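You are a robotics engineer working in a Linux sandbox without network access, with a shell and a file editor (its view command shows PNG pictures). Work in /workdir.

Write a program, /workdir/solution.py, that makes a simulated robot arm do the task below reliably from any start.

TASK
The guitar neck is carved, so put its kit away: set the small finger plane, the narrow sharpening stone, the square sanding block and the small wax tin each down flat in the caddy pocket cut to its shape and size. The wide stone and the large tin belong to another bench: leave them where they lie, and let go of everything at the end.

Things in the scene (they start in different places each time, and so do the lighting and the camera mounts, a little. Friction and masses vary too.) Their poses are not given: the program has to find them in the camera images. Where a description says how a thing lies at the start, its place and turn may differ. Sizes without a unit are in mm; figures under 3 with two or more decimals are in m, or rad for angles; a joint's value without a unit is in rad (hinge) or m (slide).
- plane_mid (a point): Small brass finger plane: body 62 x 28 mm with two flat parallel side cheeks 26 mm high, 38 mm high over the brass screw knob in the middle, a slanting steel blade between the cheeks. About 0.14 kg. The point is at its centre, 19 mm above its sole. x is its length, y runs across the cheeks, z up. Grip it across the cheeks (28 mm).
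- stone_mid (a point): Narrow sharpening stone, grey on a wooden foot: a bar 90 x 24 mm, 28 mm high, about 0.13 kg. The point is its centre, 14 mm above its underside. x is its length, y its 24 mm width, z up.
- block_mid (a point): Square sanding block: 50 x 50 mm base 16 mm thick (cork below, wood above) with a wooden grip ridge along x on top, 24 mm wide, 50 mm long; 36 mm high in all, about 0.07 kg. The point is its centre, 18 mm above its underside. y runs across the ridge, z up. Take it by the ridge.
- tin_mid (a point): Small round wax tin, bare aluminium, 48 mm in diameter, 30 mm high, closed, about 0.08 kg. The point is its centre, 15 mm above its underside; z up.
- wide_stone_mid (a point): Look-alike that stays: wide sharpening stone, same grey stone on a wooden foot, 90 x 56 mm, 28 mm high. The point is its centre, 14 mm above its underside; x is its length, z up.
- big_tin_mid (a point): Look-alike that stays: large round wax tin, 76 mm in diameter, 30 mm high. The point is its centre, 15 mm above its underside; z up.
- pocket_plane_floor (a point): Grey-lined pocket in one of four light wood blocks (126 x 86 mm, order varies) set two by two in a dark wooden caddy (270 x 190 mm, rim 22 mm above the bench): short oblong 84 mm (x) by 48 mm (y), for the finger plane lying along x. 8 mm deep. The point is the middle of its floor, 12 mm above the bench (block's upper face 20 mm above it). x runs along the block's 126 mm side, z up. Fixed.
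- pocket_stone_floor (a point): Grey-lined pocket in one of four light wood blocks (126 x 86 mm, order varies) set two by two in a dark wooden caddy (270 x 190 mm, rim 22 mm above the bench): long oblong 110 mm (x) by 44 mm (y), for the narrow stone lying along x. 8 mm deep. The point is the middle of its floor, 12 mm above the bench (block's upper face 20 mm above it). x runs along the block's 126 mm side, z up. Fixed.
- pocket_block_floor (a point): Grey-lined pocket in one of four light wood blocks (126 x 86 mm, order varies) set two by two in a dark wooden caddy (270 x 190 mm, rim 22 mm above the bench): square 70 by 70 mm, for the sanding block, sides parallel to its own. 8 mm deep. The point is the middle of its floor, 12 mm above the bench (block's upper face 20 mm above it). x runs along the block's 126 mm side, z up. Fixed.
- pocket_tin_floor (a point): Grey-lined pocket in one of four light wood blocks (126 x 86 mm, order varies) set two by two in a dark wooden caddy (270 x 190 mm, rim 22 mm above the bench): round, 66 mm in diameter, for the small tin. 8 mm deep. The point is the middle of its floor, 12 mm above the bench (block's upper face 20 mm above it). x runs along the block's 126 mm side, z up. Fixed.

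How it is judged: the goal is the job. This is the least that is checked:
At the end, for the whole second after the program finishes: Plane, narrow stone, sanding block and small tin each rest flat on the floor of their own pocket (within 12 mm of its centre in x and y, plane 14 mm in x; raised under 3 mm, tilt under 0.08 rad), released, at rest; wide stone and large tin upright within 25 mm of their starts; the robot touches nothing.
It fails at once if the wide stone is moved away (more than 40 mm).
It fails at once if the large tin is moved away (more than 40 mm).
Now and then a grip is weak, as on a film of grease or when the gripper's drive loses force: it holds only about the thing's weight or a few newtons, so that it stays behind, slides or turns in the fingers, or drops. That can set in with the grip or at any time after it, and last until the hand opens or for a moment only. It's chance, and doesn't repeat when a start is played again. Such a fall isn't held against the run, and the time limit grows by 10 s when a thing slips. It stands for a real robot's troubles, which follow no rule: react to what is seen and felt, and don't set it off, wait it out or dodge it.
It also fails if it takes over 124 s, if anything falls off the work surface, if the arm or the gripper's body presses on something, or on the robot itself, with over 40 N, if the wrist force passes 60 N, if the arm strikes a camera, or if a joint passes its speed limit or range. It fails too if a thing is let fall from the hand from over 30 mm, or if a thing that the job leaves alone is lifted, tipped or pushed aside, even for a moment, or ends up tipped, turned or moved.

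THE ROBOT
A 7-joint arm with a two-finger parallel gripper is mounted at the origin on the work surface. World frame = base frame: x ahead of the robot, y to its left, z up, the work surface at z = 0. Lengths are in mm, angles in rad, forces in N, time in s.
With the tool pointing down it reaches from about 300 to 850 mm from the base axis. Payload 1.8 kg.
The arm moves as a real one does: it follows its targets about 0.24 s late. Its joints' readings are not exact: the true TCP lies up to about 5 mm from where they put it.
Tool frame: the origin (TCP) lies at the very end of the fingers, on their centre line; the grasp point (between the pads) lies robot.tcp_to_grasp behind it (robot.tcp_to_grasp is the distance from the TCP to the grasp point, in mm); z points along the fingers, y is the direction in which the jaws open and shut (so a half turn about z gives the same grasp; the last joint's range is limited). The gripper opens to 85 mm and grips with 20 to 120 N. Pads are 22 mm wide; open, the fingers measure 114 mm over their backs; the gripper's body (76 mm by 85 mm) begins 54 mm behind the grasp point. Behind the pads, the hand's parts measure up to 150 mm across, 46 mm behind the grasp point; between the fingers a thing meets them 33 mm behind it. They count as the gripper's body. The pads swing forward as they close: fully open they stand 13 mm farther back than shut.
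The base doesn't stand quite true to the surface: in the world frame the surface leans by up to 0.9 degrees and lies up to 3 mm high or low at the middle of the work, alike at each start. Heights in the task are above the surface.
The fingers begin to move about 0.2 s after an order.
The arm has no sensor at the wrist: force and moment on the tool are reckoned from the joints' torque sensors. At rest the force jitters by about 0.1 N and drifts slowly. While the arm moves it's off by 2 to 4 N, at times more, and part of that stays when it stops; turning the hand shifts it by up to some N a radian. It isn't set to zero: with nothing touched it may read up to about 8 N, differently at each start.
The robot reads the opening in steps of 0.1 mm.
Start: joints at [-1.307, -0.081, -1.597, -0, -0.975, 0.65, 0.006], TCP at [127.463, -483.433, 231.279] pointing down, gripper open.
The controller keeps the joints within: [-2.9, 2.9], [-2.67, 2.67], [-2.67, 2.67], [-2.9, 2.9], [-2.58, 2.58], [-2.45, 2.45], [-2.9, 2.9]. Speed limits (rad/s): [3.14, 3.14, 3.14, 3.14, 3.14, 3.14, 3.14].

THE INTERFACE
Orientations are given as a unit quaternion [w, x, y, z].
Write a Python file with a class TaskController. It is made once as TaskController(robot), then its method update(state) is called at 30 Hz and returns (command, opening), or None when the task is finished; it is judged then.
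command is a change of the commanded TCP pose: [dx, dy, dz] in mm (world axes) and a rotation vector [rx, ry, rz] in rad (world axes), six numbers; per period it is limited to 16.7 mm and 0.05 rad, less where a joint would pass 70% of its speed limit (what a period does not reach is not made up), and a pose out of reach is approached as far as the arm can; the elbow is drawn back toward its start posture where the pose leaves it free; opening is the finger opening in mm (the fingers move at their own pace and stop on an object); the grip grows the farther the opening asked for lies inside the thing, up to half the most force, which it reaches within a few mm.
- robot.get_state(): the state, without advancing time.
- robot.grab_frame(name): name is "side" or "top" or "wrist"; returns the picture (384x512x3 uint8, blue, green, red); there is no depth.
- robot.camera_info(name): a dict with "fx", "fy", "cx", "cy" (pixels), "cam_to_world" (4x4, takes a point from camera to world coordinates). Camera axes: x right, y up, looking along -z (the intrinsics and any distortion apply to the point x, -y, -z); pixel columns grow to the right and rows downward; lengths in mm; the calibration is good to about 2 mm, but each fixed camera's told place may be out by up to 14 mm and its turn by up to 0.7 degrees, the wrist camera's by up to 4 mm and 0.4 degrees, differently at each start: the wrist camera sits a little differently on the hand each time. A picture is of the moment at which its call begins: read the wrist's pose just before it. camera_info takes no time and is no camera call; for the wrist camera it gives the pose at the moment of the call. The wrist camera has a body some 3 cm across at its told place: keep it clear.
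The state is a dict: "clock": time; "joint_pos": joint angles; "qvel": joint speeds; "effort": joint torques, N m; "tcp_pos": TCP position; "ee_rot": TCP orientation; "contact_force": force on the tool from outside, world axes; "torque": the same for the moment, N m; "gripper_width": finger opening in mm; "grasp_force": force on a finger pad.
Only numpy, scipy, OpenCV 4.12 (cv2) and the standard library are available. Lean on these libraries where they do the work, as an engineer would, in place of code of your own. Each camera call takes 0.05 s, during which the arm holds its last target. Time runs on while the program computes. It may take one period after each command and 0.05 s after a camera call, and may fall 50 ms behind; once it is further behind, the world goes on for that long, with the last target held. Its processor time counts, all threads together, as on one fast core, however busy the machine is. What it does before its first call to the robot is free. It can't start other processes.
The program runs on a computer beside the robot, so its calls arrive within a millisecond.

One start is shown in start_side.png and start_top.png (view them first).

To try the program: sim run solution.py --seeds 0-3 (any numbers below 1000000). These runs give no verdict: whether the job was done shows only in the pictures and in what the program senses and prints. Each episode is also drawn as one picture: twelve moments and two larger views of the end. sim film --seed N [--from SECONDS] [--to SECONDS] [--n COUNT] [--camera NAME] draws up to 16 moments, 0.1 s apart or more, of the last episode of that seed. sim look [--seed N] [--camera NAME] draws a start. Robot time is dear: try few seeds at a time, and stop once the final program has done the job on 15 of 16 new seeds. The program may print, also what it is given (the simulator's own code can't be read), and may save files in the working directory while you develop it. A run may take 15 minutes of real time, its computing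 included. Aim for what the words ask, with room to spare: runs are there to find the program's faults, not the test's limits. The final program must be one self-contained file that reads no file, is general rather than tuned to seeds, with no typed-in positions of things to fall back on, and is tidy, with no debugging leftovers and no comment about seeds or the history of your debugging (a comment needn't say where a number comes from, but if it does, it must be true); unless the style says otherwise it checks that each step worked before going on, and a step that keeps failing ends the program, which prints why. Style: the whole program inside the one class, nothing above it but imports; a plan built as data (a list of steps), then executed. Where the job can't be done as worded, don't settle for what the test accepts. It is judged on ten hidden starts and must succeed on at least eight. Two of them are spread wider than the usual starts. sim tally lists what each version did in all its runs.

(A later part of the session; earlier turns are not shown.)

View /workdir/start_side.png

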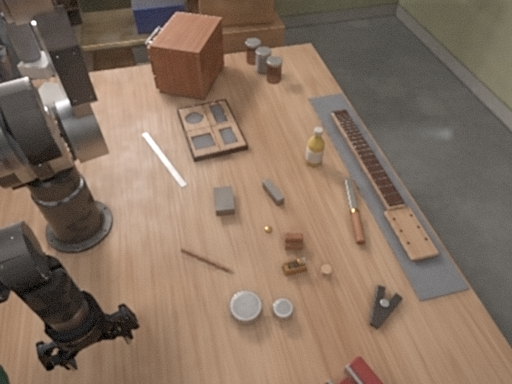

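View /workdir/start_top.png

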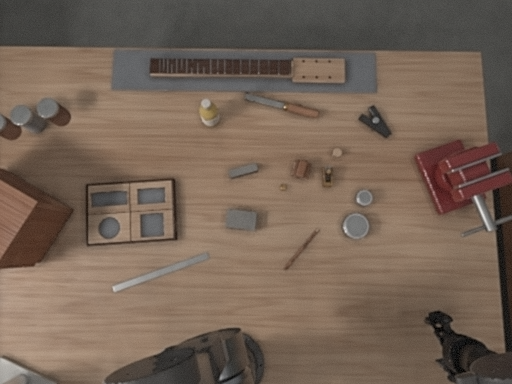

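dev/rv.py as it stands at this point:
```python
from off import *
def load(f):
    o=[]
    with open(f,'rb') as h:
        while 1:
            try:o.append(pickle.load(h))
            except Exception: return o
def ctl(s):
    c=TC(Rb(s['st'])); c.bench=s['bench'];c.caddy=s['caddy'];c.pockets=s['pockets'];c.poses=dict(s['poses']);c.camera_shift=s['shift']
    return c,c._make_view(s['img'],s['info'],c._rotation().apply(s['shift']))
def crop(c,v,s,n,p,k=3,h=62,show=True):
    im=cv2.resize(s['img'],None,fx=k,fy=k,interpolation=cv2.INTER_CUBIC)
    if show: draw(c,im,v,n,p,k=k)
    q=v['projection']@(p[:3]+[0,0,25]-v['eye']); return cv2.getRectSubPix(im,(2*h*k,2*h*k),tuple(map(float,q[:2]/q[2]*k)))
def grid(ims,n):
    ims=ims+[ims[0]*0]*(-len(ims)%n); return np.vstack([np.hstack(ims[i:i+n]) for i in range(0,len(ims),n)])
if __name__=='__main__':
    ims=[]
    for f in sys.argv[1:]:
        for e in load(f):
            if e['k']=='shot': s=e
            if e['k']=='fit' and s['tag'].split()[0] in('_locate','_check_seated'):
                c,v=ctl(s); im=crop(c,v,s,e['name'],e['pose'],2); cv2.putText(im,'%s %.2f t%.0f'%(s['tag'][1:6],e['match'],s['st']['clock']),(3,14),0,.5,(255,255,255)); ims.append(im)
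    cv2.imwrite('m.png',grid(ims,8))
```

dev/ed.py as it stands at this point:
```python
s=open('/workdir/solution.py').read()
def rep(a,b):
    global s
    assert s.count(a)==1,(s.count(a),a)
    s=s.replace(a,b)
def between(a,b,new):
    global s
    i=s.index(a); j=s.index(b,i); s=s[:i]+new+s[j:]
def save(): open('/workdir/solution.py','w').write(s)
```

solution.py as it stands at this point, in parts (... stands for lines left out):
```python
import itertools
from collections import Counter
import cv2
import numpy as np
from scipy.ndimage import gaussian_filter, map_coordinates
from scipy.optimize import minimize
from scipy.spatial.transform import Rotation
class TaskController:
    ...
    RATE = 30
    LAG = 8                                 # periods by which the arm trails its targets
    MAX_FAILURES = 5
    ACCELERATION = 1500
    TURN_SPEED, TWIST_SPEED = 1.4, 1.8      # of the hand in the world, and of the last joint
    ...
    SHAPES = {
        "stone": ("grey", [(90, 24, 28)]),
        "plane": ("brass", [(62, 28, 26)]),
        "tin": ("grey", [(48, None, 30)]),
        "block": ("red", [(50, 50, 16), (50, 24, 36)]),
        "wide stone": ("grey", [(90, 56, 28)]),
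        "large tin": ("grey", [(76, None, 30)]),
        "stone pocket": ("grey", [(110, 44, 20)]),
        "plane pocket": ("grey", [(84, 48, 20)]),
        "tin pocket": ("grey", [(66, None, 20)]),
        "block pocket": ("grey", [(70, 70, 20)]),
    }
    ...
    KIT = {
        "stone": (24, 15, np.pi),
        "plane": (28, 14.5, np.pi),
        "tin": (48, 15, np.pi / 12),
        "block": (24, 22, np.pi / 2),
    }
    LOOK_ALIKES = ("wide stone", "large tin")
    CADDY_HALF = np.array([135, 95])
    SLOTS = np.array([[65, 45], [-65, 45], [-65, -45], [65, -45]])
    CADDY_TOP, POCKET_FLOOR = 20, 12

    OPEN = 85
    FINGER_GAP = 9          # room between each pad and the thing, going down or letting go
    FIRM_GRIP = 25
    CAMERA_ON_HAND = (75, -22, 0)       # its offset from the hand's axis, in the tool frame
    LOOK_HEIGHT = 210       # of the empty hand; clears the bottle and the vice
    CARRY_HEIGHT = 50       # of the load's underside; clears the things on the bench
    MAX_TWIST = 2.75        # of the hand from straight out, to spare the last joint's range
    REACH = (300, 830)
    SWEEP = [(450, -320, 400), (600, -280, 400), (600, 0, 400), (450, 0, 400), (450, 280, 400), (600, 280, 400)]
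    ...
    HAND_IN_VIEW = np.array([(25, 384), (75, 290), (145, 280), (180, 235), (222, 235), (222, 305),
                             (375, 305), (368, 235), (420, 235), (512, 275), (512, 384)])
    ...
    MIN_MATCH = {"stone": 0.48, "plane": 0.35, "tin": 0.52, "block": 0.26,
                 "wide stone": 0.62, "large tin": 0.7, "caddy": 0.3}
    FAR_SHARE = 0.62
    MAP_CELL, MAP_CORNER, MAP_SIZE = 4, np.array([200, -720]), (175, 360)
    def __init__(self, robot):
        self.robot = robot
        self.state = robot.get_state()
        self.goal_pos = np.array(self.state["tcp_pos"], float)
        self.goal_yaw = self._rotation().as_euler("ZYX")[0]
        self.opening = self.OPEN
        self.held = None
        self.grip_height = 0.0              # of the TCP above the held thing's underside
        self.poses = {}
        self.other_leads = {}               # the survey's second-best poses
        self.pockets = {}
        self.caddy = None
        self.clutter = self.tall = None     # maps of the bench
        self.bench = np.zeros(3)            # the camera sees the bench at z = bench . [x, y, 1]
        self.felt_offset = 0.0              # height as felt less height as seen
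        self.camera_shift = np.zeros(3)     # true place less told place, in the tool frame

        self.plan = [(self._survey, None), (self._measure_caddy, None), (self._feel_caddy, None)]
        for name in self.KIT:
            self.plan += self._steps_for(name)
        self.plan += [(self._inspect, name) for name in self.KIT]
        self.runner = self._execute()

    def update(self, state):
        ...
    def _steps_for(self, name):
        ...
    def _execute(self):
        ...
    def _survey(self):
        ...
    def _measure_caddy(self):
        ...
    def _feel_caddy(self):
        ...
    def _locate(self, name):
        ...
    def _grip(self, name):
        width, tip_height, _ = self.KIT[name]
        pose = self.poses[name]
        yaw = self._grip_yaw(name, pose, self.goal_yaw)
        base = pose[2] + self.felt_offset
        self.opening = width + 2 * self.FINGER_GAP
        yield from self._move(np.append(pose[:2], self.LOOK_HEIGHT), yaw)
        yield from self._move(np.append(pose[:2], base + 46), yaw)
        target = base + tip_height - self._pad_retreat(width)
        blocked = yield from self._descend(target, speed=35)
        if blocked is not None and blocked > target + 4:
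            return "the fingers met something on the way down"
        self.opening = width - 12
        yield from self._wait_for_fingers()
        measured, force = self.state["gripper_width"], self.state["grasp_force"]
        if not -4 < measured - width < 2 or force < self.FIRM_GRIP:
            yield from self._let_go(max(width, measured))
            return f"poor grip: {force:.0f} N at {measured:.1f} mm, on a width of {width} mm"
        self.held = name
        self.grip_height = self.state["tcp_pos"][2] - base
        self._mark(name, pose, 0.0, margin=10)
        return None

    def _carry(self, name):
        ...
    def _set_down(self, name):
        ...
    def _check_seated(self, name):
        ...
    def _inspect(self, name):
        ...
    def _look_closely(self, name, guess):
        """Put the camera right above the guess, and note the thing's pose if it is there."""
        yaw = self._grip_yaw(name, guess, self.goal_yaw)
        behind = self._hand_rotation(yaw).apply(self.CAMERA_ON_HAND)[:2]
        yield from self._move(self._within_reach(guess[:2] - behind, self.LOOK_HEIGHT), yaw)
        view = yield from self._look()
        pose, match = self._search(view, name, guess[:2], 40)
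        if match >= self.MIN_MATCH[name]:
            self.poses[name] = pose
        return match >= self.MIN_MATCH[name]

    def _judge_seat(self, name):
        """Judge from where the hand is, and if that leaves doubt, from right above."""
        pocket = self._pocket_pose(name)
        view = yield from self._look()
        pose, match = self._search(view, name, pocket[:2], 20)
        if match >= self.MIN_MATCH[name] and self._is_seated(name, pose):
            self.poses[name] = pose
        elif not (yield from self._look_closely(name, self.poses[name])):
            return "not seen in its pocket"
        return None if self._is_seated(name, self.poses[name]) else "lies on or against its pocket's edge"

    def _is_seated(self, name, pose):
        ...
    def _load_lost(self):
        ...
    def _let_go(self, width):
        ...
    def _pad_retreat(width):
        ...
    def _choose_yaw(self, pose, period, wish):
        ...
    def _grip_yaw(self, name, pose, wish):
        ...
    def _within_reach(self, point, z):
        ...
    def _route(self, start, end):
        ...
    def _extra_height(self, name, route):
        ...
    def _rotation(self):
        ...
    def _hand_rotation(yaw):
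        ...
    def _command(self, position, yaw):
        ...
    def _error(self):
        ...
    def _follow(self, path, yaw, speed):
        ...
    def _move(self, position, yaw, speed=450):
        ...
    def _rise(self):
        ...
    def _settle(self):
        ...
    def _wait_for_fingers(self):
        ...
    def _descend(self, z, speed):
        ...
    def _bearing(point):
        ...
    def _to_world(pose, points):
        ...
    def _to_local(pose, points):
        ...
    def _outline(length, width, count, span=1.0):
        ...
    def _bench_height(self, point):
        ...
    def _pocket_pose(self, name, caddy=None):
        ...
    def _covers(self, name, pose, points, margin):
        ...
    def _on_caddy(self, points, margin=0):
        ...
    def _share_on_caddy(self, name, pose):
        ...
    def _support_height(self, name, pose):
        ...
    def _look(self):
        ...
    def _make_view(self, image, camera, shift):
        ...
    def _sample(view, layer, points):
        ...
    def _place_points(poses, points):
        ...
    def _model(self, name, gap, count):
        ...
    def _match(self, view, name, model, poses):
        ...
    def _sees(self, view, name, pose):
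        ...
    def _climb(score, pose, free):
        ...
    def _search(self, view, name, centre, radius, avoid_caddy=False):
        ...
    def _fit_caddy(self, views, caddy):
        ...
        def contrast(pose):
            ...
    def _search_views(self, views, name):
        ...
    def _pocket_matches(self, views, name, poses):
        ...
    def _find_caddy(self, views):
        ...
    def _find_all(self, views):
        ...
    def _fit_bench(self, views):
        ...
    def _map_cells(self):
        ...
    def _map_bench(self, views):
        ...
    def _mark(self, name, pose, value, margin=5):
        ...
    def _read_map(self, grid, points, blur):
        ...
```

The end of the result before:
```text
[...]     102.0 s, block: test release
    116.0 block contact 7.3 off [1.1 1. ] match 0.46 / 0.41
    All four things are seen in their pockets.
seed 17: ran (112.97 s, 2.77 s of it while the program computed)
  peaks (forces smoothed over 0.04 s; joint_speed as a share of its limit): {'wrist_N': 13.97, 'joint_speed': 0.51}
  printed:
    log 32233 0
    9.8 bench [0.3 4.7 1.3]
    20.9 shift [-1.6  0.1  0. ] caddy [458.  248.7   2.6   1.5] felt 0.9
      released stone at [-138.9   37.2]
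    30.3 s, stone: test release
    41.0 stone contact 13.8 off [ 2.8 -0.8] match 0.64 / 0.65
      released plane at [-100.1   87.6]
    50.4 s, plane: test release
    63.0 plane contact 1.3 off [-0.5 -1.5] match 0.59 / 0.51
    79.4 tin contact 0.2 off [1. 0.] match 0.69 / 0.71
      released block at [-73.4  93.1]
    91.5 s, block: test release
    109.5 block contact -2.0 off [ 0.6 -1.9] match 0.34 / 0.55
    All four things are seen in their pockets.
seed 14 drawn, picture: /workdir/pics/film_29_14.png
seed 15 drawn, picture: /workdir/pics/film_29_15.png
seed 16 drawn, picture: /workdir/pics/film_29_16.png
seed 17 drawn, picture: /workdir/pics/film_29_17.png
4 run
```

```bash
cd /workdir; python3 - <<'E'
import sys;sys.path.insert(0,'dev')
from rv import *
ims=[]
for i in (31888,30069,29393,32233):
    seen=set()
    for e in load(f'data/r_{i}_0.pkl'):
        if e['k']=='shot': s=e
        if e['k']=='fit' and s['tag'].startswith('_locate'):
            n=e['name']
            if n in seen:
                c,v=ctl(s); im=crop(c,v,s,n,e['pose'],2,60); cv2.putText(im,'%s %s r%d %.2f'%(i,n,e['radius'],e['match']),(3,14),0,.5,(255,255,255)); ims.append(im)
            seen.add(n)
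    ims.append(cv2.resize(s['img'][:320,96:416],(240,240)))
cv2.imwrite('m.png',grid(ims,8))
E
```

View /workdir/m.png

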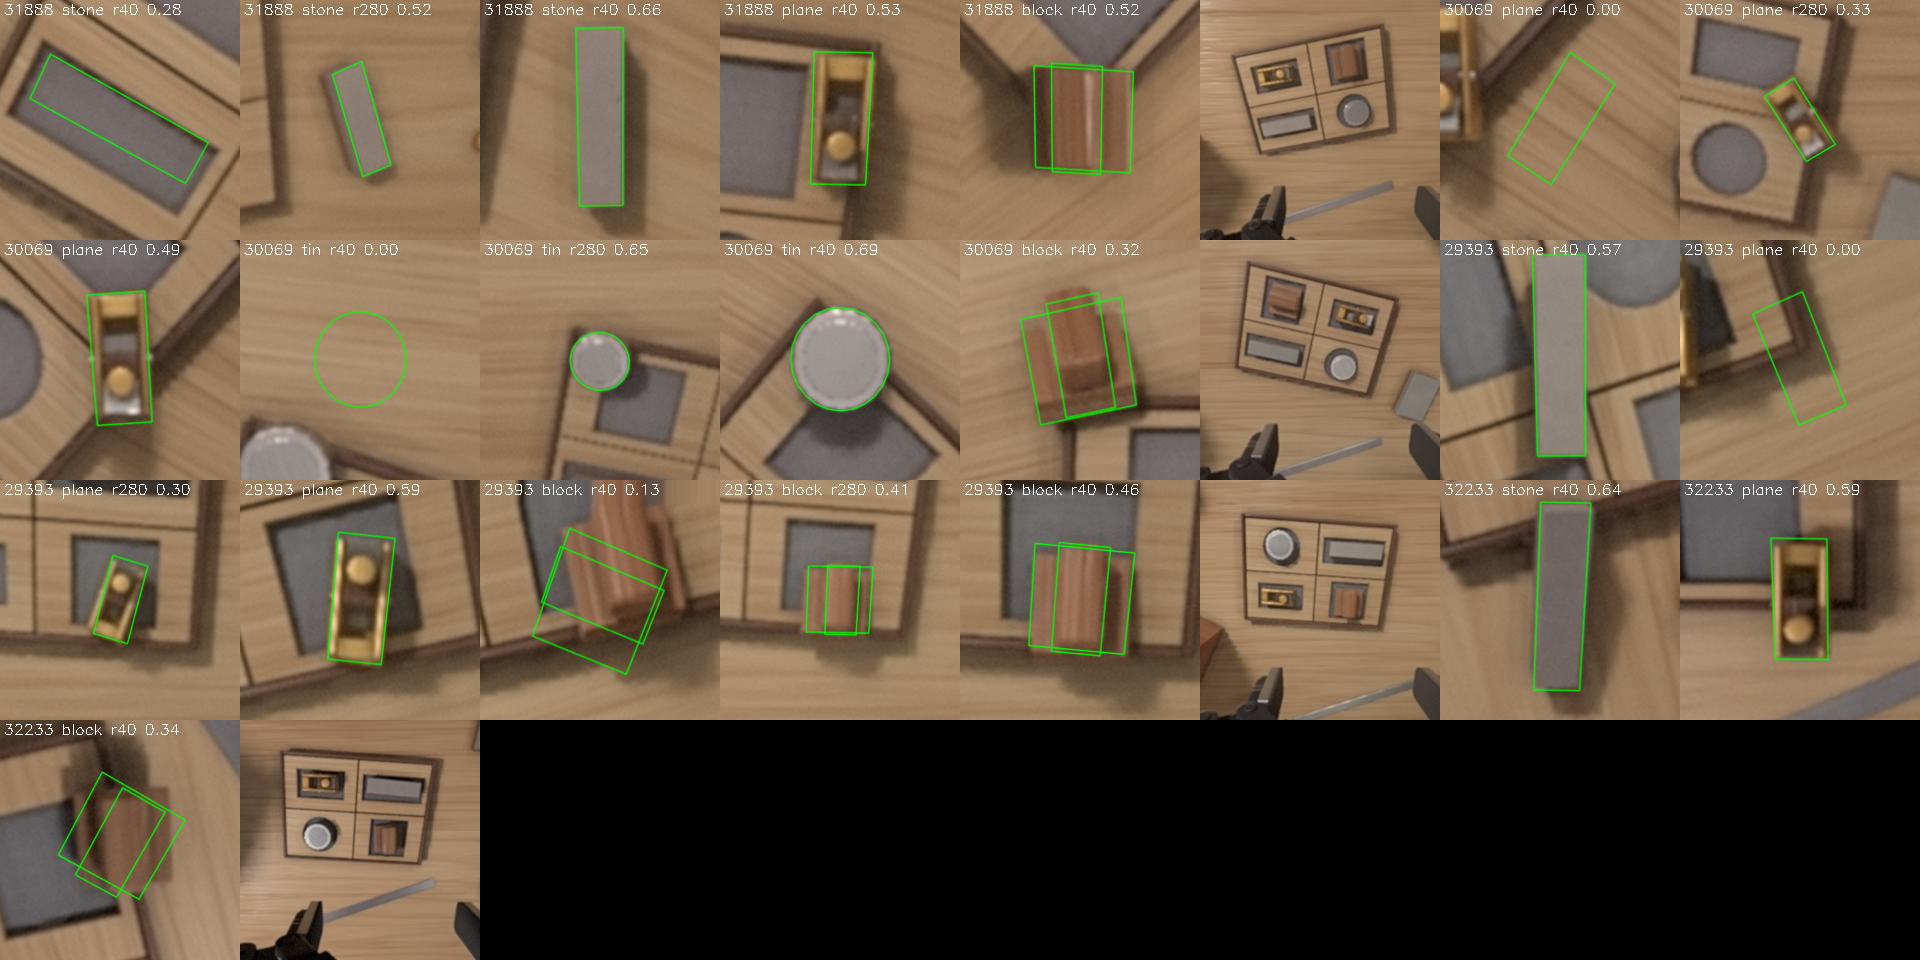

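```bash
cd /workdir; cat > dev/e9.py <<'E'
from ed import *
between('        yaw = self._grip_yaw(name, guess, self.goal_yaw)\n        behind','    def _judge_seat','''        for _ in range(2):
            yaw = self._grip_yaw(name, guess, self.goal_yaw)
            behind = self._hand_rotation(yaw).apply(self.CAMERA_ON_HAND)[:2]
            yield from self._move(self._within_reach(guess[:2] - behind, self.LOOK_HEIGHT), yaw)
            view = yield from self._look()
            pose, match = self._search(view, name, guess[:2], 40)
            if match < self.FAR_SHARE * self.MIN_MATCH[name] or np.linalg.norm(pose[:2] - guess[:2]) < 18:
                break
            guess = pose        # seen at a slant: look again from above it
        if match >= self.MIN_MATCH[name]:
            self.poses[name] = pose
        return match >= self.MIN_MATCH[name]

''')
rep('''    FINGER_GAP = 9          # room between each pad and the thing, going down or letting go
''','''    FINGER_GAP = 7.5        # room between each pad and the thing, going down or letting go
    TIGHT_GAP = 4.5         # the same, where the fingers have met a neighbour
''')
rep('''        self.opening = width + 2 * self.FINGER_GAP
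        yield from self._move(np.append(pose[:2], self.LOOK''','''        self.opening = width + 2 * (self.TIGHT_GAP if self.hemmed_in == name else self.FINGER_GAP)
        yield from self._move(np.append(pose[:2], self.LOOK''')
rep('''            return "the fingers met''','''            self.hemmed_in = None if self.hemmed_in == name else name
            return "the fingers met''')
rep('''        self.grip_height = 0.0 ''','''        self.hemmed_in = None
        self.grip_height = 0.0 ''')
save()
E
python3 dev/e9.py; cat solution.py; awk 'length>115' solution.py
```

```text
import itertools
from collections import Counter

import cv2
import numpy as np
from scipy.ndimage import gaussian_filter, map_coordinates
from scipy.optimize import minimize
from scipy.spatial.transform import Rotation


class TaskController:
    """Puts the plane, the narrow stone, the sanding block and the small tin into their pockets.

    Everything is found with the wrist camera, by matching outlines of known size and colour.
    A pose is [x, y, z, yaw], with z the height of the surface that the thing stands on.
    Steps are generators: they yield one motion command a period, and return None if they
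    worked or else the reason why not.
    """

    RATE = 30
    LAG = 8                                 # periods by which the arm trails its targets
    MAX_FAILURES = 5
    ACCELERATION = 1500
    TURN_SPEED, TWIST_SPEED = 1.4, 1.8      # of the hand in the world, and of the last joint

    # Outlines seen from above, as (length, width, height); a width of None makes a circle.
    SHAPES = {
        "stone": ("grey", [(90, 24, 28)]),
        "plane": ("brass", [(62, 28, 26)]),
        "tin": ("grey", [(48, None, 30)]),
        "block": ("red", [(50, 50, 16), (50, 24, 36)]),
        "wide stone": ("grey", [(90, 56, 28)]),
        "large tin": ("grey", [(76, None, 30)]),
        "stone pocket": ("grey", [(110, 44, 20)]),
        "plane pocket": ("grey", [(84, 48, 20)]),
        "tin pocket": ("grey", [(66, None, 20)]),
        "block pocket": ("grey", [(70, 70, 20)]),
    }
    # Width between the pads, fingertip height above the underside, and the angle between
    # hand yaws at which the thing fits its pocket.
    KIT = {
        "stone": (24, 15, np.pi),
        "plane": (28, 14.5, np.pi),
        "tin": (48, 15, np.pi / 12),
        "block": (24, 22, np.pi / 2),
    }
    LOOK_ALIKES = ("wide stone", "large tin")
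    CADDY_HALF = np.array([135, 95])
    SLOTS = np.array([[65, 45], [-65, 45], [-65, -45], [65, -45]])
    CADDY_TOP, POCKET_FLOOR = 20, 12

    OPEN = 85
    FINGER_GAP = 7.5        # room between each pad and the thing, going down or letting go
    TIGHT_GAP = 4.5         # the same, where the fingers have met a neighbour
    FIRM_GRIP = 25
    CAMERA_ON_HAND = (75, -22, 0)       # its offset from the hand's axis, in the tool frame
    LOOK_HEIGHT = 210       # of the empty hand; clears the bottle and the vice
    CARRY_HEIGHT = 50       # of the load's underside; clears the things on the bench
    MAX_TWIST = 2.75        # of the hand from straight out, to spare the last joint's range
    REACH = (300, 830)
    SWEEP = [(450, -320, 400), (600, -280, 400), (600, 0, 400), (450, 0, 400), (450, 280, 400), (600, 280, 400)]
    # The part of the wrist picture that the open hand hides.
    HAND_IN_VIEW = np.array([(25, 384), (75, 290), (145, 280), (180, 235), (222, 235), (222, 305),
                             (375, 305), (368, 235), (420, 235), (512, 275), (512, 384)])
    # The least match that counts in a close look; from farther off, a share of it is enough.
    MIN_MATCH = {"stone": 0.48, "plane": 0.35, "tin": 0.52, "block": 0.26,
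                 "wide stone": 0.62, "large tin": 0.7, "caddy": 0.3}
    FAR_SHARE = 0.62
    MAP_CELL, MAP_CORNER, MAP_SIZE = 4, np.array([200, -720]), (175, 360)

    def __init__(self, robot):
        self.robot = robot
        self.state = robot.get_state()
        self.goal_pos = np.array(self.state["tcp_pos"], float)
        self.goal_yaw = self._rotation().as_euler("ZYX")[0]
        self.opening = self.OPEN
        self.held = None
        self.hemmed_in = None
        self.grip_height = 0.0              # of the TCP above the held thing's underside
        self.poses = {}
        self.other_leads = {}               # the survey's second-best poses
        self.pockets = {}
        self.caddy = None
        self.clutter = self.tall = None     # maps of the bench
        self.bench = np.zeros(3)            # the camera sees the bench at z = bench . [x, y, 1]
        self.felt_offset = 0.0              # height as felt less height as seen
        self.camera_shift = np.zeros(3)     # true place less told place, in the tool frame

        self.plan = [(self._survey, None), (self._measure_caddy, None), (self._feel_caddy, None)]
        for name in self.KIT:
            self.plan += self._steps_for(name)
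        self.plan += [(self._inspect, name) for name in self.KIT]
        self.runner = self._execute()

    def update(self, state):
        self.state = state
        command = next(self.runner, None)
        return None if command is None else (command, self.opening)

    # ------------------------------------------------------------------ plan

    def _steps_for(self, name):
        return [(step, name) for step in
                (self._locate, self._grip, self._carry, self._set_down, self._check_seated)]

    def _execute(self):
        """Run the plan. After a failure the thing concerned is taken up again from the start."""
        failures = Counter()
        while self.plan:
            step, name = self.plan.pop(0)
            reason = yield from (step(name) if name else step())
            if reason is None:
                continue
            failures[name or step] += 1
            print(f"{self.state['clock']:.1f} s, {name or 'set-up'}: {reason}")
            if failures[name or step] >= self.MAX_FAILURES:
                print(f"Stopped after {self.MAX_FAILURES} failures; the last: {reason}")
                yield from self._rise()
                return
            if name is None:
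                self.plan.insert(0, (step, name))
            else:
                redo = self._steps_for(name)
                rest = [s for s in self.plan if s not in redo and s[0] != self._inspect]
                self.plan = redo + rest + [(self._inspect, other) for other in self.KIT]
        print("All four things are seen in their pockets.")

    # ------------------------------------------------------------------ steps

    def _survey(self):
        """Sweep the bench; find the things and the caddy, the bench's slope and the clutter."""
        views = []
        for place in self.SWEEP:
            yield from self._move(place, 0.0)
            views.append((yield from self._look()))
        missing = self._find_all(views)
        if missing:
            return "cannot find the " + ", ".join(missing)
        self._fit_bench(views)
        self._map_bench(views)
        return None

    def _measure_caddy(self):
        """See the caddy with the hand turned both ways, which also shows how the camera sits."""
        centre = self.caddy[:2]
        fits, rows = [], []
        for yaw in self._bearing(centre) + np.array([-1.2, 1.2]):
            turn = self._hand_rotation(yaw)
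            yield from self._move(np.append(centre - turn.apply([30, -20, 0])[:2], 290), yaw)
            view = yield from self._look()
            pose = self._fit_caddy([view], self.caddy)
            matches = [self._pocket_matches([view], name, self._pocket_pose(name, pose)) for name in self.KIT]
            if np.mean(matches) < self.MIN_MATCH["caddy"]:
                return "the caddy is not where the survey saw it"
            fits.append(pose)
            rows.append(np.c_[np.eye(2), -turn.as_matrix()[:2, :2]])
        solved = np.linalg.solve(np.vstack(rows), np.concatenate([fit[:2] for fit in fits]))
        if np.linalg.norm(solved[2:]) > 12:
            return "the two views of the caddy disagree"
        self.caddy = np.r_[solved[:2], self._bench_height(solved), np.mean(fits, axis=0)[3]]
        self.camera_shift[:2] += solved[2:]
        return None

    def _feel_caddy(self):
        """Touch the middle of the caddy with shut fingers, to tie seen heights to felt ones."""
        seen = self.caddy[2] + self.CADDY_TOP
        self.opening = 0
        yield from self._move(np.append(self.caddy[:2], seen + 16), self.goal_yaw)
        felt = yield from self._descend(seen - 12, speed=18)
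        yield from self._rise()
        if felt is None or abs(felt - seen) > 11:
            return "the caddy was not felt where it was seen"
        self.felt_offset = felt - seen
        return None

    def _locate(self, name):
        """Look straight down on the thing; look wider if it is not where it should be."""
        yield from self._rise()
        for guess in [self.poses[name]] + self.other_leads.pop(name, []):
            found = yield from self._look_closely(name, guess)
            if found:
                break
        else:
            centre = self.poses[name][:2]
            yield from self._move(self._within_reach(centre - [10, 22], 380), 0.0)
            view = yield from self._look()
            pose, match = self._search(view, name, centre, 280)
            if match >= self.FAR_SHARE * self.MIN_MATCH[name]:
                found = yield from self._look_closely(name, pose)
        return None if found else "cannot be found lying flat"

    def _grip(self, name):
        width, tip_height, _ = self.KIT[name]
        pose = self.poses[name]
        yaw = self._grip_yaw(name, pose, self.goal_yaw)
        base = pose[2] + self.felt_offset
        self.opening = width + 2 * (self.TIGHT_GAP if self.hemmed_in == name else self.FINGER_GAP)
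        yield from self._move(np.append(pose[:2], self.LOOK_HEIGHT), yaw)
        yield from self._move(np.append(pose[:2], base + 46), yaw)
        target = base + tip_height - self._pad_retreat(width)
        blocked = yield from self._descend(target, speed=35)
        if blocked is not None and blocked > target + 4:
            self.hemmed_in = None if self.hemmed_in == name else name
            return "the fingers met something on the way down"
        self.opening = width - 12
        yield from self._wait_for_fingers()
        measured, force = self.state["gripper_width"], self.state["grasp_force"]
        if not -4 < measured - width < 2 or force < self.FIRM_GRIP:
            yield from self._let_go(max(width, measured))
            return f"poor grip: {force:.0f} N at {measured:.1f} mm, on a width of {width} mm"
        self.held = name
        self.grip_height = self.state["tcp_pos"][2] - base
        self._mark(name, pose, 0.0, margin=10)
        return None

    def _carry(self, name):
        pocket = self._pocket_pose(name)
        start, start_yaw = self.goal_pos[:2].copy(), self.goal_yaw
        route = self._route(start, pocket[:2])
        z = max(self._bench_height(start), pocket[2]) + self.felt_offset + self.grip_height
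        z += self.CARRY_HEIGHT + self._extra_height(name, route)
        yaw = self._choose_yaw(pocket, self.KIT[name][2], start_yaw)
        yield from self._move(np.append(start, z), start_yaw, speed=120)
        yield from self._follow(np.c_[route, np.full(len(route), z)], yaw, speed=280)
        yield from self._settle()
        if self._load_lost():
            self.held = None
            self.poses[name] = np.r_[self.state["tcp_pos"][:2], 0, self.goal_yaw]
            return "slipped from the fingers"
        return None

    def _set_down(self, name):
        """Lower the thing until it touches, but never so far that the fingertips enter the pocket."""
        width = self.KIT[name][0]
        pocket = self._pocket_pose(name)
        bench = pocket[2] + self.felt_offset
        lowest = max(bench + self.POCKET_FLOOR + self.grip_height - 5,
                     bench + self.CADDY_TOP + 2 - self._pad_retreat(width))
        yield from self._descend(lowest, speed=25)
        yield from self._let_go(width)
        self.poses[name] = np.r_[pocket[:2], pocket[2] + self.POCKET_FLOOR, self.goal_yaw]
        self._mark(name, self.poses[name], 1.0)
        return None

    def _check_seated(self, name):
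        yield from self._rise()
        return (yield from self._judge_seat(name))

    def _inspect(self, name):
        """The last look, at the whole caddy: nothing may have been disturbed since it was set down."""
        place = np.append(self.caddy[:2] - [45, 22], 300)
        if not np.allclose(place, self.goal_pos):
            yield from self._move(place, 0.0)
        return (yield from self._judge_seat(name))

    # ------------------------------------------------------------------ helpers of the steps

    def _look_closely(self, name, guess):
        """Put the camera right above the guess, and note the thing's pose if it is there."""
        for _ in range(2):
            yaw = self._grip_yaw(name, guess, self.goal_yaw)
            behind = self._hand_rotation(yaw).apply(self.CAMERA_ON_HAND)[:2]
            yield from self._move(self._within_reach(guess[:2] - behind, self.LOOK_HEIGHT), yaw)
            view = yield from self._look()
            pose, match = self._search(view, name, guess[:2], 40)
            if match < self.FAR_SHARE * self.MIN_MATCH[name] or np.linalg.norm(pose[:2] - guess[:2]) < 18:
                break
            guess = pose        # seen at a slant: look again from above it
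        if match >= self.MIN_MATCH[name]:
            self.poses[name] = pose
        return match >= self.MIN_MATCH[name]

    def _judge_seat(self, name):
        """Judge from where the hand is, and if that leaves doubt, from right above."""
        pocket = self._pocket_pose(name)
        view = yield from self._look()
        pose, match = self._search(view, name, pocket[:2], 20)
        if match >= self.MIN_MATCH[name] and self._is_seated(name, pose):
            self.poses[name] = pose
        elif not (yield from self._look_closely(name, self.poses[name])):
            return "not seen in its pocket"
        return None if self._is_seated(name, self.poses[name]) else "lies on or against its pocket's edge"

    def _is_seated(self, name, pose):
        """A thing whose outline lies within its pocket's can only be resting on the floor."""
        outline = self._outline(*self.SHAPES[name][1][0][:2], count=7)[0].reshape(-1, 2)
        return self._covers(name + " pocket", self._pocket_pose(name), self._to_world(pose, outline), -1.5).all()

    def _load_lost(self):
        return self.held is not None and self.state["gripper_width"] < self.KIT[self.held][0] - 5

    def _let_go(self, width):
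        self.held = None
        self.opening = min(self.OPEN, width + 2 * self.FINGER_GAP)
        yield from self._wait_for_fingers()
        if self.state["gripper_width"] < self.opening - 2:
            # The fingers' backs are pressed against something: ease them off before rising.
            self.opening = self.state["gripper_width"] - 2
            yield from self._wait_for_fingers()

    @staticmethod
    def _pad_retreat(width):
        """How far the fingertips stand behind the TCP at this opening."""
        return 13 * (width / 85) ** 2.4

    def _choose_yaw(self, pose, period, wish):
        """Of the hand yaws that suit a pose, one that leaves fingers, hand and camera most room."""
        yaws = pose[3] + period * np.arange(-48, 49)
        yaws = yaws[np.abs(yaws - self._bearing(pose)) < self.MAX_TWIST]
< truncated lines 310-470 >
...upport_height(self, name, pose):
        """Height of a thing's underside: on the bench, on the caddy or partly sunk in a pocket."""
        share = self._share_on_caddy(name, pose)
        sunk = share > 0 and any(np.linalg.norm(self._pocket_pose(other)[:2] - pose[:2]) < 16
                                 for other in self.KIT)
        raised = self.POCKET_FLOOR + 1 if sunk else self.CADDY_TOP * min(1, 2 * share)
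        return self._bench_height(pose) + raised

    # ------------------------------------------------------------------ vision

    def _look(self):
        self.opening = self.OPEN
        yield from self._settle()
        for _ in range(self.RATE):
            if self.state["gripper_width"] > self.OPEN - 5:
                break
            yield np.zeros(6)
        camera = self.robot.camera_info("wrist")
        shift = self._rotation().apply(self.camera_shift)
        return self._make_view(self.robot.grab_frame("wrist"), camera, shift)

    def _make_view(self, image, camera, shift):
        """Log colour ratios, measured from the bench's own, hardly change with light or shadow."""
        visible = np.ones(image.shape[:2], np.float32)
        cv2.fillPoly(visible, [self.HAND_IN_VIEW], 0)
        blue, green, red = cv2.split(np.log(cv2.GaussianBlur(np.float32(image), (0, 0), 0.7) + 6))
        warm, yellow = red - green, green - blue
        wood = [np.median(channel[visible > 0]) for channel in (warm, yellow)]
        warm, yellow = warm - wood[0], yellow - wood[1]
        cues = {"grey": -(warm + yellow) / (0.6 * sum(wood)),
                "red": (warm - 0.6 * np.maximum(yellow, -0.02) - 0.012) / 0.04 * (warm < 0.4),
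                "brass": (yellow - 0.6 * np.maximum(warm, 0) - 0.04) / 0.1}
        view = {cue: cv2.merge([green, 2.5 * warm, 2 * yellow, np.clip(level, 0, 1) * visible])
                for cue, level in cues.items()}
        view["brass"][..., 0] = np.log(np.maximum(np.exp(red) - np.exp(blue), 0) + 15)
        to_world = np.array(camera["cam_to_world"])
        intrinsics = np.array([[camera["fx"], 0, camera["cx"]], [0, camera["fy"], camera["cy"]], [0, 0, 1]])
        view.update(visible=visible, light=np.exp(red) / 100 * visible, eye=to_world[:3, 3] + shift,
                    projection=intrinsics @ np.diag([1, -1, -1]) @ to_world[:3, :3].T)
        return view

    @staticmethod
    def _sample(view, layer, points):
        """A layer's values at a 2-D array of world points; zero outside the picture."""
        image = np.float32(points - view["eye"]) @ np.float32(view["projection"].T)
        return cv2.remap(view[layer], image[..., :2] / image[..., 2:], None, cv2.INTER_LINEAR)

    @staticmethod
    def _place_points(poses, points):
        """Points of a model, carried to each of several poses."""
        c, s = np.cos(poses[:, 3:]), np.sin(poses[:, 3:])
        x, y, z = points.T
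        return np.stack([c * x - s * y, s * x + c * y, 0 * c + z], axis=-1) + poses[:, None, :3]

    def _model(self, name, gap, count):
        """Rows of points: just inside each edge, just outside it, then within and around the shape."""
        edges = [(*self._outline(length, width, count, span=0.8), height)
                 for length, width, height in self.SHAPES[name][1]]
        points, normals, height = edges[0]
        faces = [np.insert(points + offset * normals, 2, height, axis=-1) for offset in (-3, 9)]
        if name == "plane":
            # Its outline is faint, but toe, cheeks and knob stand out against throat and blade.
            throat, outward = self._outline(46, 20, count, span=0.85)
            knob, radial = self._outline(14, None, count, span=0.7)
            edges += [(throat[[0, 1, 3]] - [4, 0], -outward[[0, 1, 3]], 26), (knob[::2] - [13, 0], radial[::2], 37)]
        sides = [np.insert(points + offset * normals, 2, height, axis=-1)
                 for offset in (-gap, gap) for points, normals, height in edges]
        return np.concatenate(sides + faces).reshape(-1, 3), count

    def _match(self, view, name, model, poses):
        """0 to 1 for each pose: every edge present, the right colour within and less of it around."""
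        points, count = model
        colour = self.SHAPES[name][0]
        values = self._sample(view, colour, self._place_points(np.atleast_2d(poses), points))
        values = values.reshape(len(values), -1, count, 4)
        inside, outside = np.split(values[:, :-8], 2, axis=1)
        thirds = (inside - outside).reshape(len(values), -1, count // 3, 4).mean(axis=2)
        within, around = values[:, -8:, :, 3].reshape(len(values), 2, -1).mean(axis=2).T
        step = np.linalg.norm(thirds[..., :3], axis=-1)
        if colour != "grey":
            # Shadows make edges as strong as these things' own, so the outline must be one of colour too.
            step[:, :12] = 0.4 * (step[:, :12] + np.maximum(thirds[:, :12, 3], 0))
        if colour == "brass":
            # The inner pattern counts double, and only with the brass on the proper side.
            step = np.hstack([step[:, :12]] + 2 * [np.maximum(thirds[:, 12:, 0], 0)])
        tint = {"grey": np.minimum(1, 1.1 * within) * (1 - 0.3 * around),
                "red": np.minimum(1, 1.2 * within) * (1 - around),
                "brass": np.minimum(1, 2 * within) * (1 - around) ** 2}[colour]
        return tint * np.exp(np.log(step / (step + 0.25) + 0.03).mean(axis=1))

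    def _sees(self, view, name, pose):
        points = self._place_points(pose[None], self._model(name, 3, 3)[0])
        return self._sample(view, "visible", points).min() > 0.5

    @staticmethod
    def _climb(score, pose, free):
        """The nearest peak of a score, over the free coordinates of a pose."""
        steps = np.diag([1.5, 1.5, 3, 0.04])[free]
        simplex = np.vstack([np.zeros(len(free)), np.eye(len(free))])
        best = minimize(lambda u: -score(pose + u @ steps), simplex[0], method="Nelder-Mead",
                        options={"initial_simplex": simplex, "xatol": 0.08, "fatol": 1e-3})
        return pose + best.x @ steps, -best.fun

    def _search(self, view, name, centre, radius, avoid_caddy=False):
        """Best pose of a shape near a point, standing on what is below it, and its match."""
        colour, outlines = self.SHAPES[name]
        _, width, height = outlines[0]
        pitch = 2 if radius < 50 else 3 if name == "plane" else 4
        axis = np.arange(-radius, radius + 1, pitch)
        spots = np.stack(np.meshgrid(centre[0] + axis, centre[1] + axis), axis=-1)
        spots = np.dstack([spots, spots @ self.bench[:2] + self.bench[2]])
        on_caddy = self._on_caddy(spots[..., :2])
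        spots[on_caddy, 2] += (self.CADDY_TOP + self.POCKET_FLOOR) / 2
        cue = self._sample(view, colour, spots + [0, 0, height])[..., 3]
        cue = gaussian_filter(cue, (12 if colour == "brass" else 6) / pitch)
        distance = np.linalg.norm(spots[..., :2], axis=-1)
        likely = (cue > (0.2 if colour == "brass" else 0.6)) & ~(on_caddy & avoid_caddy)
        for other in self.poses.keys() & self.LOOK_ALIKES:
            likely &= ~self._covers(other, self.poses[other], spots[..., :2], margin=4)
        spots = spots[likely & (distance > self.REACH[0]) & (distance < self.REACH[1])]
        yaws = [0.0] if width is None else np.arange(0, np.pi * (2 if name == "plane" else 1), np.pi / (24 if radius < 50 else 18))
        best = np.r_[centre, 0, 0], 0.0
        if not len(spots):
            return best
        rough, fine = self._model(name, 2 if name == "plane" else pitch, 3), self._model(name, 1.2, 9)
        poses = np.array([np.insert(spots, 3, yaw, axis=1) for yaw in yaws])
        scores = np.concatenate([self._match(view, name, rough, batch) for batch in poses])
        poses = poses.reshape(-1, 4)
        for _ in range(5):
            pose = poses[np.argmax(scores)].copy()
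            if scores.max() < max(0.25, best[1]) * 0.7:
                break
            scores[(np.linalg.norm(poses[:, :2] - pose[:2], axis=1) < 2.5 * pitch)
                   & (np.cos(poses[:, 3] - pose[3]) > 0.95)] = 0
            if name in self.KIT:
                pose[2] = self._support_height(name, pose)
            free = [0, 1] if width is None else [0, 1, 3]
            pose, _ = self._climb(lambda p: self._match(view, name, fine, p)[0], pose, free)
            match = self._match(view, name, self._model(name, 2, 9), pose)[0]
            if match > best[1] and self._sees(view, name, pose):
                best = pose, match
        return best

    def _fit_caddy(self, views, caddy):
        """The caddy's pose, height included, from where its light wood ends: rim, seams and pockets."""
        rim, outward = self._outline(*(2 * self.CADDY_HALF - 11), count=14, span=0.9)
        edges = [(rim, -outward), (rim * np.abs(outward[..., ::-1]) + outward, outward)]
        for name, slot in self.pockets.items():
            points, normals = self._outline(*self.SHAPES[name + " pocket"][1][0][:2], count=7, span=0.85)
            edges.append((points + slot, normals))
        points, to_light = (np.concatenate(part, axis=1).reshape(-1, 2) for part in zip(*edges))

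        def contrast(pose):
            placed = self._place_points(pose[None], pairs)
            values = [self._sample(view, "light", placed).reshape(2, -1) for view in views]
            return np.mean([(light - dark) * (np.minimum(light, dark) > 0) for light, dark in values])
        for gap in (5, 2.5, 1.2):
            pairs = np.insert(np.vstack([points + gap * to_light, points - gap * to_light]), 2, self.CADDY_TOP, 1)
            caddy, _ = self._climb(contrast, caddy, [0, 1, 2, 3])
        return caddy

    def _search_views(self, views, name):
        """The best pose off the caddy in each view, with its match; best first."""
        finds = [self._search(view, name, view["eye"][:2] - [100, 0], 320, avoid_caddy=True) for view in views]
        return sorted(finds, key=lambda find: -find[1])

    def _pocket_matches(self, views, name, poses):
        model = self._model(name + " pocket", 4, 6)
        return np.max([self._match(view, name + " pocket", model, poses) for view in views], axis=0)

    def _find_caddy(self, views):
        """Find the long pocket, then the one arrangement in which the other three fit around it."""
        self.caddy, self.poses = None, {}
        anchor, _ = self._search_views(views, "stone pocket")[0]
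        others = [name for name in self.KIT if name != "stone"]
        layouts = []
        for slot in self.SLOTS:
            caddy = np.r_[self._to_world(anchor, -slot), anchor[2:]]
            free = [other for other in self.SLOTS if (other != slot).any()]
            poses = np.array([np.r_[self._to_world(caddy, other), caddy[2:]] for other in free])
            table = np.array([self._pocket_matches(views, name, poses) for name in others])
            for order in itertools.permutations(range(3)):
                pockets = {"stone": slot, **{name: free[i] for name, i in zip(others, order)}}
                layouts.append((table[range(3), order].mean(), caddy, pockets))
        match, caddy, self.pockets = max(layouts, key=lambda layout: layout[0])
        if match >= self.MIN_MATCH["caddy"]:
            self.caddy = self._fit_caddy(views, caddy)

    def _find_all(self, views):
        """Find the caddy and the loose things. Returns the names of those needed but not seen."""
        self._find_caddy(views)
        if self.caddy is None:
            return ["caddy"]
        for name in (*self.LOOK_ALIKES, *self.KIT):
            leads = []
            for pose, match in self._search_views(views, name):
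                if (match >= self.FAR_SHARE * self.MIN_MATCH[name]
                        and all(np.linalg.norm(pose[:2] - lead[:2]) > 40 for lead in leads)):
                    leads.append(pose)
            if leads:
                self.poses[name], self.other_leads[name] = leads[0], leads[1:]
        return [name for name in self.KIT if name not in self.poses]

    def _fit_bench(self, views):
        """Fit the bench's plane to the caddy and to the flat grey things seen from several places."""
        points = [self.caddy[:3]] * 2
        for name, pose in self.poses.items():
            seen = [view for view in views if self._sees(view, name, pose)]
            if self.SHAPES[name][0] != "grey" or len(seen) < 2:
                continue
            for gap in (4, 1.5):
                model = self._model(name, gap, 9)
                pose, _ = self._climb(lambda p: np.mean([self._match(view, name, model, p) for view in seen]),
                                      pose, [0, 1, 2])
            points.append(pose[:3])
        mean = np.mean(points, axis=0)
        spread = points - mean
        damping = 300 * np.eye(2)       # holds the slope to zero where the points cannot tell it
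        slope = np.linalg.lstsq(np.vstack([spread[:, :2], damping]), np.r_[spread[:, 2], 0, 0])[0]
        self.bench = np.r_[slope, mean[2] - slope @ mean[:2]]

    def _map_cells(self):
        return np.moveaxis(np.indices(self.MAP_SIZE), 0, -1) * self.MAP_CELL + self.MAP_CORNER

    def _map_bench(self, views):
        """Map what is not bare bench. Whatever is large and unknown is taken to be tall."""
        cells = self._map_cells()
        points = np.insert(cells, 2, 12, axis=-1)
        total, weight = np.zeros(self.MAP_SIZE), np.zeros(self.MAP_SIZE)
        for view in views:
            values = view["grey"]
            contrast = np.abs(values[..., 0] - cv2.GaussianBlur(values[..., 0], (0, 0), 6))
            busy = (np.linalg.norm(values[..., 1:3], axis=-1) > 0.22) | (contrast > 0.1)
            total += self._sample(dict(view, busy=busy * view["visible"]), "busy", points)
            weight += self._sample(view, "visible", points)
        self.clutter = total / (weight + 0.01)
        unknown = (self.clutter > 0.4) & ~self._on_caddy(cells, 15)
        for name, pose in self.poses.items():
            unknown &= ~self._covers(name, pose, cells, 15)
        disc = cv2.getStructuringElement(cv2.MORPH_ELLIPSE, (9, 9))
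        self.tall = np.float64(cv2.morphologyEx(np.uint8(unknown), cv2.MORPH_OPEN, disc))
        self.clutter[self._on_caddy(cells, 10)] = 0.3
        for name, pose in self.poses.items():
            self._mark(name, pose, 3.0 if name in self.LOOK_ALIKES else 1.0)

    def _mark(self, name, pose, value, margin=5):
        self.clutter[self._covers(name, pose, self._map_cells(), margin)] = value

    def _read_map(self, grid, points, blur):
        cells = np.moveaxis((points[..., :2] - self.MAP_CORNER) / self.MAP_CELL, -1, 0)
        return map_coordinates(gaussian_filter(grid, blur / self.MAP_CELL), cells, order=1, mode="nearest")
            edges += [(throat[[0, 1, 3]] - [4, 0], -outward[[0, 1, 3]], 26), (knob[::2] - [13, 0], radial[::2], 37)]
        yaws = [0.0] if width is None else np.arange(0, np.pi * (2 if name == "plane" else 1), np.pi / (24 if radius < 50 else 18))
```

```bash
cd /workdir; cat > dev/e10.py <<'E'
from ed import *
rep('''            edges += [(throat[[0, 1, 3]] - [4, 0], -outward[[0, 1, 3]], 26), (knob[::2] - [13, 0], radial[::2], 37)]
''','''            edges += [(throat[[0, 1, 3]] - [4, 0], -outward[[0, 1, 3]], 26),
                      (knob[::2] - [13, 0], radial[::2], 37)]
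''')
rep('''        yaws = [0.0] if width is None else np.arange(0, np.pi * (2 if name == "plane" else 1), np.pi / (24 if radius < 50 else 18))
''','''        turn = 2 * np.pi if name == "plane" else np.pi
        yaws = [0.0] if width is None else np.arange(0, turn, np.pi / (24 if close else 18))
''')
rep('''        pitch = 2 if radius < 50 else''','''        close = radius < 50
        pitch = 2 if close else''')
rep('max(0.25, best[1]) * 0.7','max(0.2, best[1]) * 0.7')
rep('''        if colour != "grey":
''','''        outer = 4 * 3       # the main outline comes first: four sides, in thirds
        if colour != "grey":
''')
rep('step[:, :12] = 0.4 * (step[:, :12] + np.maximum(thirds[:, :12, 3], 0))','step[:, :outer] = 0.4 * (step[:, :outer] + np.maximum(thirds[:, :outer, 3], 0))')
rep('np.hstack([step[:, :12]] + 2 * [np.maximum(thirds[:, 12:, 0], 0)])','np.hstack([step[:, :outer]] + 2 * [np.maximum(thirds[:, outer:, 0], 0)])')
rep('''        self.hemmed_in = None
        self.grip''','''        self.hemmed_in = None               # the thing to be gripped with the tight gap
        self.grip''')
rep('''    SWEEP = [''','''    # Where the hand stops to survey the bench.
    SWEEP = [''')
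save()
E
python3 dev/e10.py; sed -n 305,475p solution.py; sim run solution.py --seeds 100-107
```

```text
        return 13 * (width / 85) ** 2.4

    def _choose_yaw(self, pose, period, wish):
        """Of the hand yaws that suit a pose, one that leaves fingers, hand and camera most room."""
        yaws = pose[3] + period * np.arange(-48, 49)
        yaws = yaws[np.abs(yaws - self._bearing(pose)) < self.MAX_TWIST]
        poses = np.c_[np.tile(pose[:3], (len(yaws), 1)), yaws]
        fingers = np.array(list(itertools.product((-14, 0, 14), (-66, -54, -42, 42, 54, 66), [0])))
        bulk = np.array([(75, 22, 0), (100, 22, 0), (0, 70, 0), (0, -70, 0)])
        cost = (self._read_map(self.clutter, self._place_points(poses, fingers), 4).mean(axis=1)
                + 5 * self._read_map(self.tall, self._place_points(poses, bulk), 25).sum(axis=1)
                + 0.01 * np.abs(yaws - wish) + 0.01 * np.abs(yaws - self._bearing(pose)))
        return yaws[np.argmin(cost)]

    def _grip_yaw(self, name, pose, wish):
        return self._choose_yaw(pose, self.KIT[name][2] if name == "tin" else np.pi, wish)

    def _within_reach(self, point, z):
        """A place for looking, drawn in to where the arm can stand at that height."""
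        radius = np.linalg.norm(point)
        return np.append(point * np.clip(radius, self.REACH[0], self.REACH[1] - 0.3 * z) / radius, z)

    def _route(self, start, end):
        """The curve that passes over least clutter. It bends only inward, away from tall things."""
        t = np.linspace(0, 1, 40)[:, None]
        routes = []
        for pulls in itertools.product(np.linspace(0, 0.5, 6), repeat=2):
            first = (0.85 * start + 0.15 * end) * (1 - pulls[0])
            second = (0.15 * start + 0.85 * end) * (1 - pulls[1])
            route = (1 - t) ** 3 * start + 3 * t * (1 - t) * ((1 - t) * first + t * second) + t ** 3 * end
            if np.linalg.norm(route, axis=1).min() > self.REACH[0] + 20 or not any(pulls):
                routes.append(route)
        routes = np.array(routes)
        cost = 1 + 10 * self._read_map(self.clutter, routes, 22) + 200 * self._read_map(self.tall, routes, 45)
        lengths = np.linalg.norm(np.diff(routes, axis=1), axis=2)
        return routes[np.argmin((cost[:, 1:] * lengths).sum(axis=1))]

    def _extra_height(self, name, route):
        """How far above the bench the other things near the route are standing."""
        return max([0] + [pose[2] - self._bench_height(pose) for other, pose in self.poses.items()
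                          if other != name and np.linalg.norm(route - pose[:2], axis=1).min() < 100])

    # ------------------------------------------------------------------ motion

    def _rotation(self):
        return Rotation.from_quat(self.state["ee_rot"], scalar_first=True)

    @staticmethod
    def _hand_rotation(yaw):
        return Rotation.from_euler("ZX", [yaw, np.pi])

    def _command(self, position, yaw):
        command = np.r_[position - self.goal_pos, 0, 0, yaw - self.goal_yaw]
        self.goal_pos, self.goal_yaw = np.array(position, float), yaw
        return command

    def _error(self):
        turn = self._hand_rotation(self.goal_yaw) * self._rotation().inv()
        return np.r_[self.goal_pos - self.state["tcp_pos"], turn.as_rotvec()]

    def _follow(self, path, yaw, speed):
        """Run along a path with an eased start and stop; break off if the load is lost."""
        along = np.r_[0, np.cumsum(np.linalg.norm(np.diff(path, axis=0), axis=1))]
        start_yaw = self.goal_yaw
        twist = yaw - start_yaw - (self._bearing(path[-1]) - self._bearing(path[0]))
        duration = max(1.5 * along[-1] / speed, np.sqrt(6 * along[-1] / self.ACCELERATION),
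                       1.5 * abs(yaw - start_yaw) / self.TURN_SPEED, 1.5 * abs(twist) / self.TWIST_SPEED, 0.2)
        for t in np.linspace(0, 1, int(np.ceil(duration * self.RATE)) + 1)[1:]:
            if self._load_lost():
                return
            done = t * t * (3 - 2 * t)
            position = np.array([np.interp(done * along[-1], along, axis) for axis in path.T])
            yield self._command(position, start_yaw + done * (yaw - start_yaw))

    def _move(self, position, yaw, speed=450):
        yield from self._follow(np.array([self.goal_pos, position], float), yaw, speed)

    def _rise(self):
        """Go straight up to where the hand clears everything, and open it there."""
        if self.goal_pos[2] < self.LOOK_HEIGHT:
            yield from self._move(np.append(self.goal_pos[:2], self.LOOK_HEIGHT), self.goal_yaw)
        self.opening = self.OPEN

    def _settle(self):
        for period in range(self.RATE):
            if period >= 6 and np.abs(self.state["qvel"]).max() < 0.015:
                return
            yield np.zeros(6)

    def _wait_for_fingers(self):
        widths = []
        while len(widths) < 12 or (np.ptp(widths[-4:]) > 0.25 and len(widths) < 2 * self.RATE):
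            widths.append(self.state["gripper_width"])
            yield np.zeros(6)

    def _descend(self, z, speed):
        """Go straight down to z, steering out drift. Returns the height of any contact on the way."""
        yield from self._settle()
        error = self._error()
        error[2] *= abs(error[2]) > 4       # a smaller height error is only the joints' sticking
        yield error
        steps = int(np.ceil((self.goal_pos[2] - z) / speed * self.RATE))
        heights = np.pad(np.linspace(self.goal_pos[2], z, max(steps, 2)), (self.LAG, self.LAG + 2), "edge")
        forces = []
        for due, ordered in zip(heights, heights[self.LAG:]):
            forces.append(self.state["contact_force"][2])
            height = self.state["tcp_pos"][2]
            if forces[-1] - np.median(forces[-20:]) > (4 if height < z + 8 else 6):
                yield self._command(np.append(self.goal_pos[:2], height + 1.5), self.goal_yaw)
                return height
            drift = self._error()
            drift[2] = due - height
            yield 0.06 * drift + self._command(np.append(self.goal_pos[:2], ordered), self.goal_yaw)
        return None

    # ------------------------------------------------------------------ geometry

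    @staticmethod
    def _bearing(point):
        return np.arctan2(point[1], point[0])

    @staticmethod
    def _to_world(pose, points):
        c, s = np.cos(pose[3]), np.sin(pose[3])
        return np.asarray(points) @ [[c, s], [-s, c]] + pose[:2]

    @staticmethod
    def _to_local(pose, points):
        c, s = np.cos(pose[3]), np.sin(pose[3])
        return (np.asarray(points) - pose[:2]) @ [[c, -s], [s, c]]

    @staticmethod
    def _outline(length, width, count, span=1.0):
        """Points on the four sides (or quarter arcs) of an outline, and their outward normals."""
        spread = np.linspace(-span, span, count)
        angles = np.arange(4)[:, None] * np.pi / 2 + spread * (np.pi / 4 if width is None else 0)
        normals = np.stack([np.cos(angles), np.sin(angles)], axis=-1)
        if width is None:
            return normals * length / 2, normals
        tangents = normals[..., ::-1] * [-1, 1]
        return (normals + tangents * spread[:, None]) * [length / 2, width / 2], normals

    def _bench_height(self, point):
        return self.bench @ [point[0], point[1], 1]

    def _pocket_pose(self, name, caddy=None):
        caddy = self.caddy if caddy is None else caddy
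        return np.r_[self._to_world(caddy, self.pockets[name]), caddy[2:]]

    def _covers(self, name, pose, points, margin):
        """Which of the points lie within a shape's outline, grown by the margin."""
        length, width, _ = self.SHAPES[name][1][0]
        local = np.abs(self._to_local(pose, points))
        if width is None:
            return np.linalg.norm(local, axis=-1) < length / 2 + margin
        return (local < np.array([length, width]) / 2 + margin).all(axis=-1)

    def _on_caddy(self, points, margin=0):
        if self.caddy is None:
            return np.zeros(points.shape[:-1], bool)
        return (np.abs(self._to_local(self.caddy, points)) < self.CADDY_HALF + margin).all(axis=-1)

    def _share_on_caddy(self, name, pose):
        outline = self._outline(*self.SHAPES[name][1][0][:2], count=5)[0].reshape(-1, 2)
        return self._on_caddy(self._to_world(pose, outline)).mean()

    def _support_height(self, name, pose):
        """Height of a thing's underside: on the bench, on the caddy or partly sunk in a pocket."""
        share = self._share_on_caddy(name, pose)
        sunk = share > 0 and any(np.linalg.norm(self._pocket_pose(other)[:2] - pose[:2]) < 16
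                                 for other in self.KIT)
seed 100: ran (85.23 s, 2.67 s of it while the program computed)
  peaks (forces smoothed over 0.04 s; joint_speed as a share of its limit): {'wrist_N': 16.77, 'joint_speed': 0.45}
  printed:
    All four things are seen in their pockets.
seed 101: ran (89.38 s, 3.06 s of it while the program computed)
  peaks (forces smoothed over 0.04 s; joint_speed as a share of its limit): {'wrist_N': 11.66, 'joint_speed': 0.6}
  printed:
    56.8 s, tin: slipped from the fingers
    All four things are seen in their pockets.
seed 102: ran (92.91 s, 3.27 s of it while the program computed)
  peaks (forces smoothed over 0.04 s; joint_speed as a share of its limit): {'wrist_N': 16.11, 'joint_speed': 0.45}
  printed:
    42.0 s, plane: slipped from the fingers
    All four things are seen in their pockets.
seed 103: ran (85.99 s, 2.09 s of it while the program computed)
  peaks (forces smoothed over 0.04 s; joint_speed as a share of its limit): {'wrist_N': 13.74, 'joint_speed': 0.45}
  printed:
    All four things are seen in their pockets.
seed 104: ran (85.49 s, 2.58 s of it while the program computed)
  peaks (forces smoothed over 0.04 s; joint_speed as a share of its limit): {'wrist_N': 17.27, 'joint_speed': 0.51}
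  printed:
    All four things are seen in their pockets.
seed 105: ran (81.9 s, 2.3 s of it while the program computed)
  peaks (forces smoothed over 0.04 s; joint_speed as a share of its limit): {'wrist_N': 15.92, 'joint_speed': 0.55}
  printed:
    All four things are seen in their pockets.
seed 106: ran (82.8 s, 2.42 s of it while the program computed)
  peaks (forces smoothed over 0.04 s; joint_speed as a share of its limit): {'wrist_N': 14.34, 'joint_speed': 0.49}
  printed:
    All four things are seen in their pockets.
seed 107: ran (81.48 s, 2.74 s of it while the program computed)
  peaks (forces smoothed over 0.04 s; joint_speed as a share of its limit): {'wrist_N': 13.91, 'joint_speed': 0.6}
  printed:
    All four things are seen in their pockets.
seed 100 drawn, picture: /workdir/pics/film_37_100.png
seed 101 drawn, picture: /workdir/pics/film_37_101.png
seed 102 drawn, picture: /workdir/pics/film_37_102.png
seed 103 drawn, picture: /workdir/pics/film_37_103.png
seed 104 drawn, picture: /workdir/pics/film_37_104.png
seed 105 drawn, picture: /workdir/pics/film_37_105.png
seed 106 drawn, picture: /workdir/pics/film_37_106.png
seed 107 drawn, picture: /workdir/pics/film_37_107.png
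8 run
```

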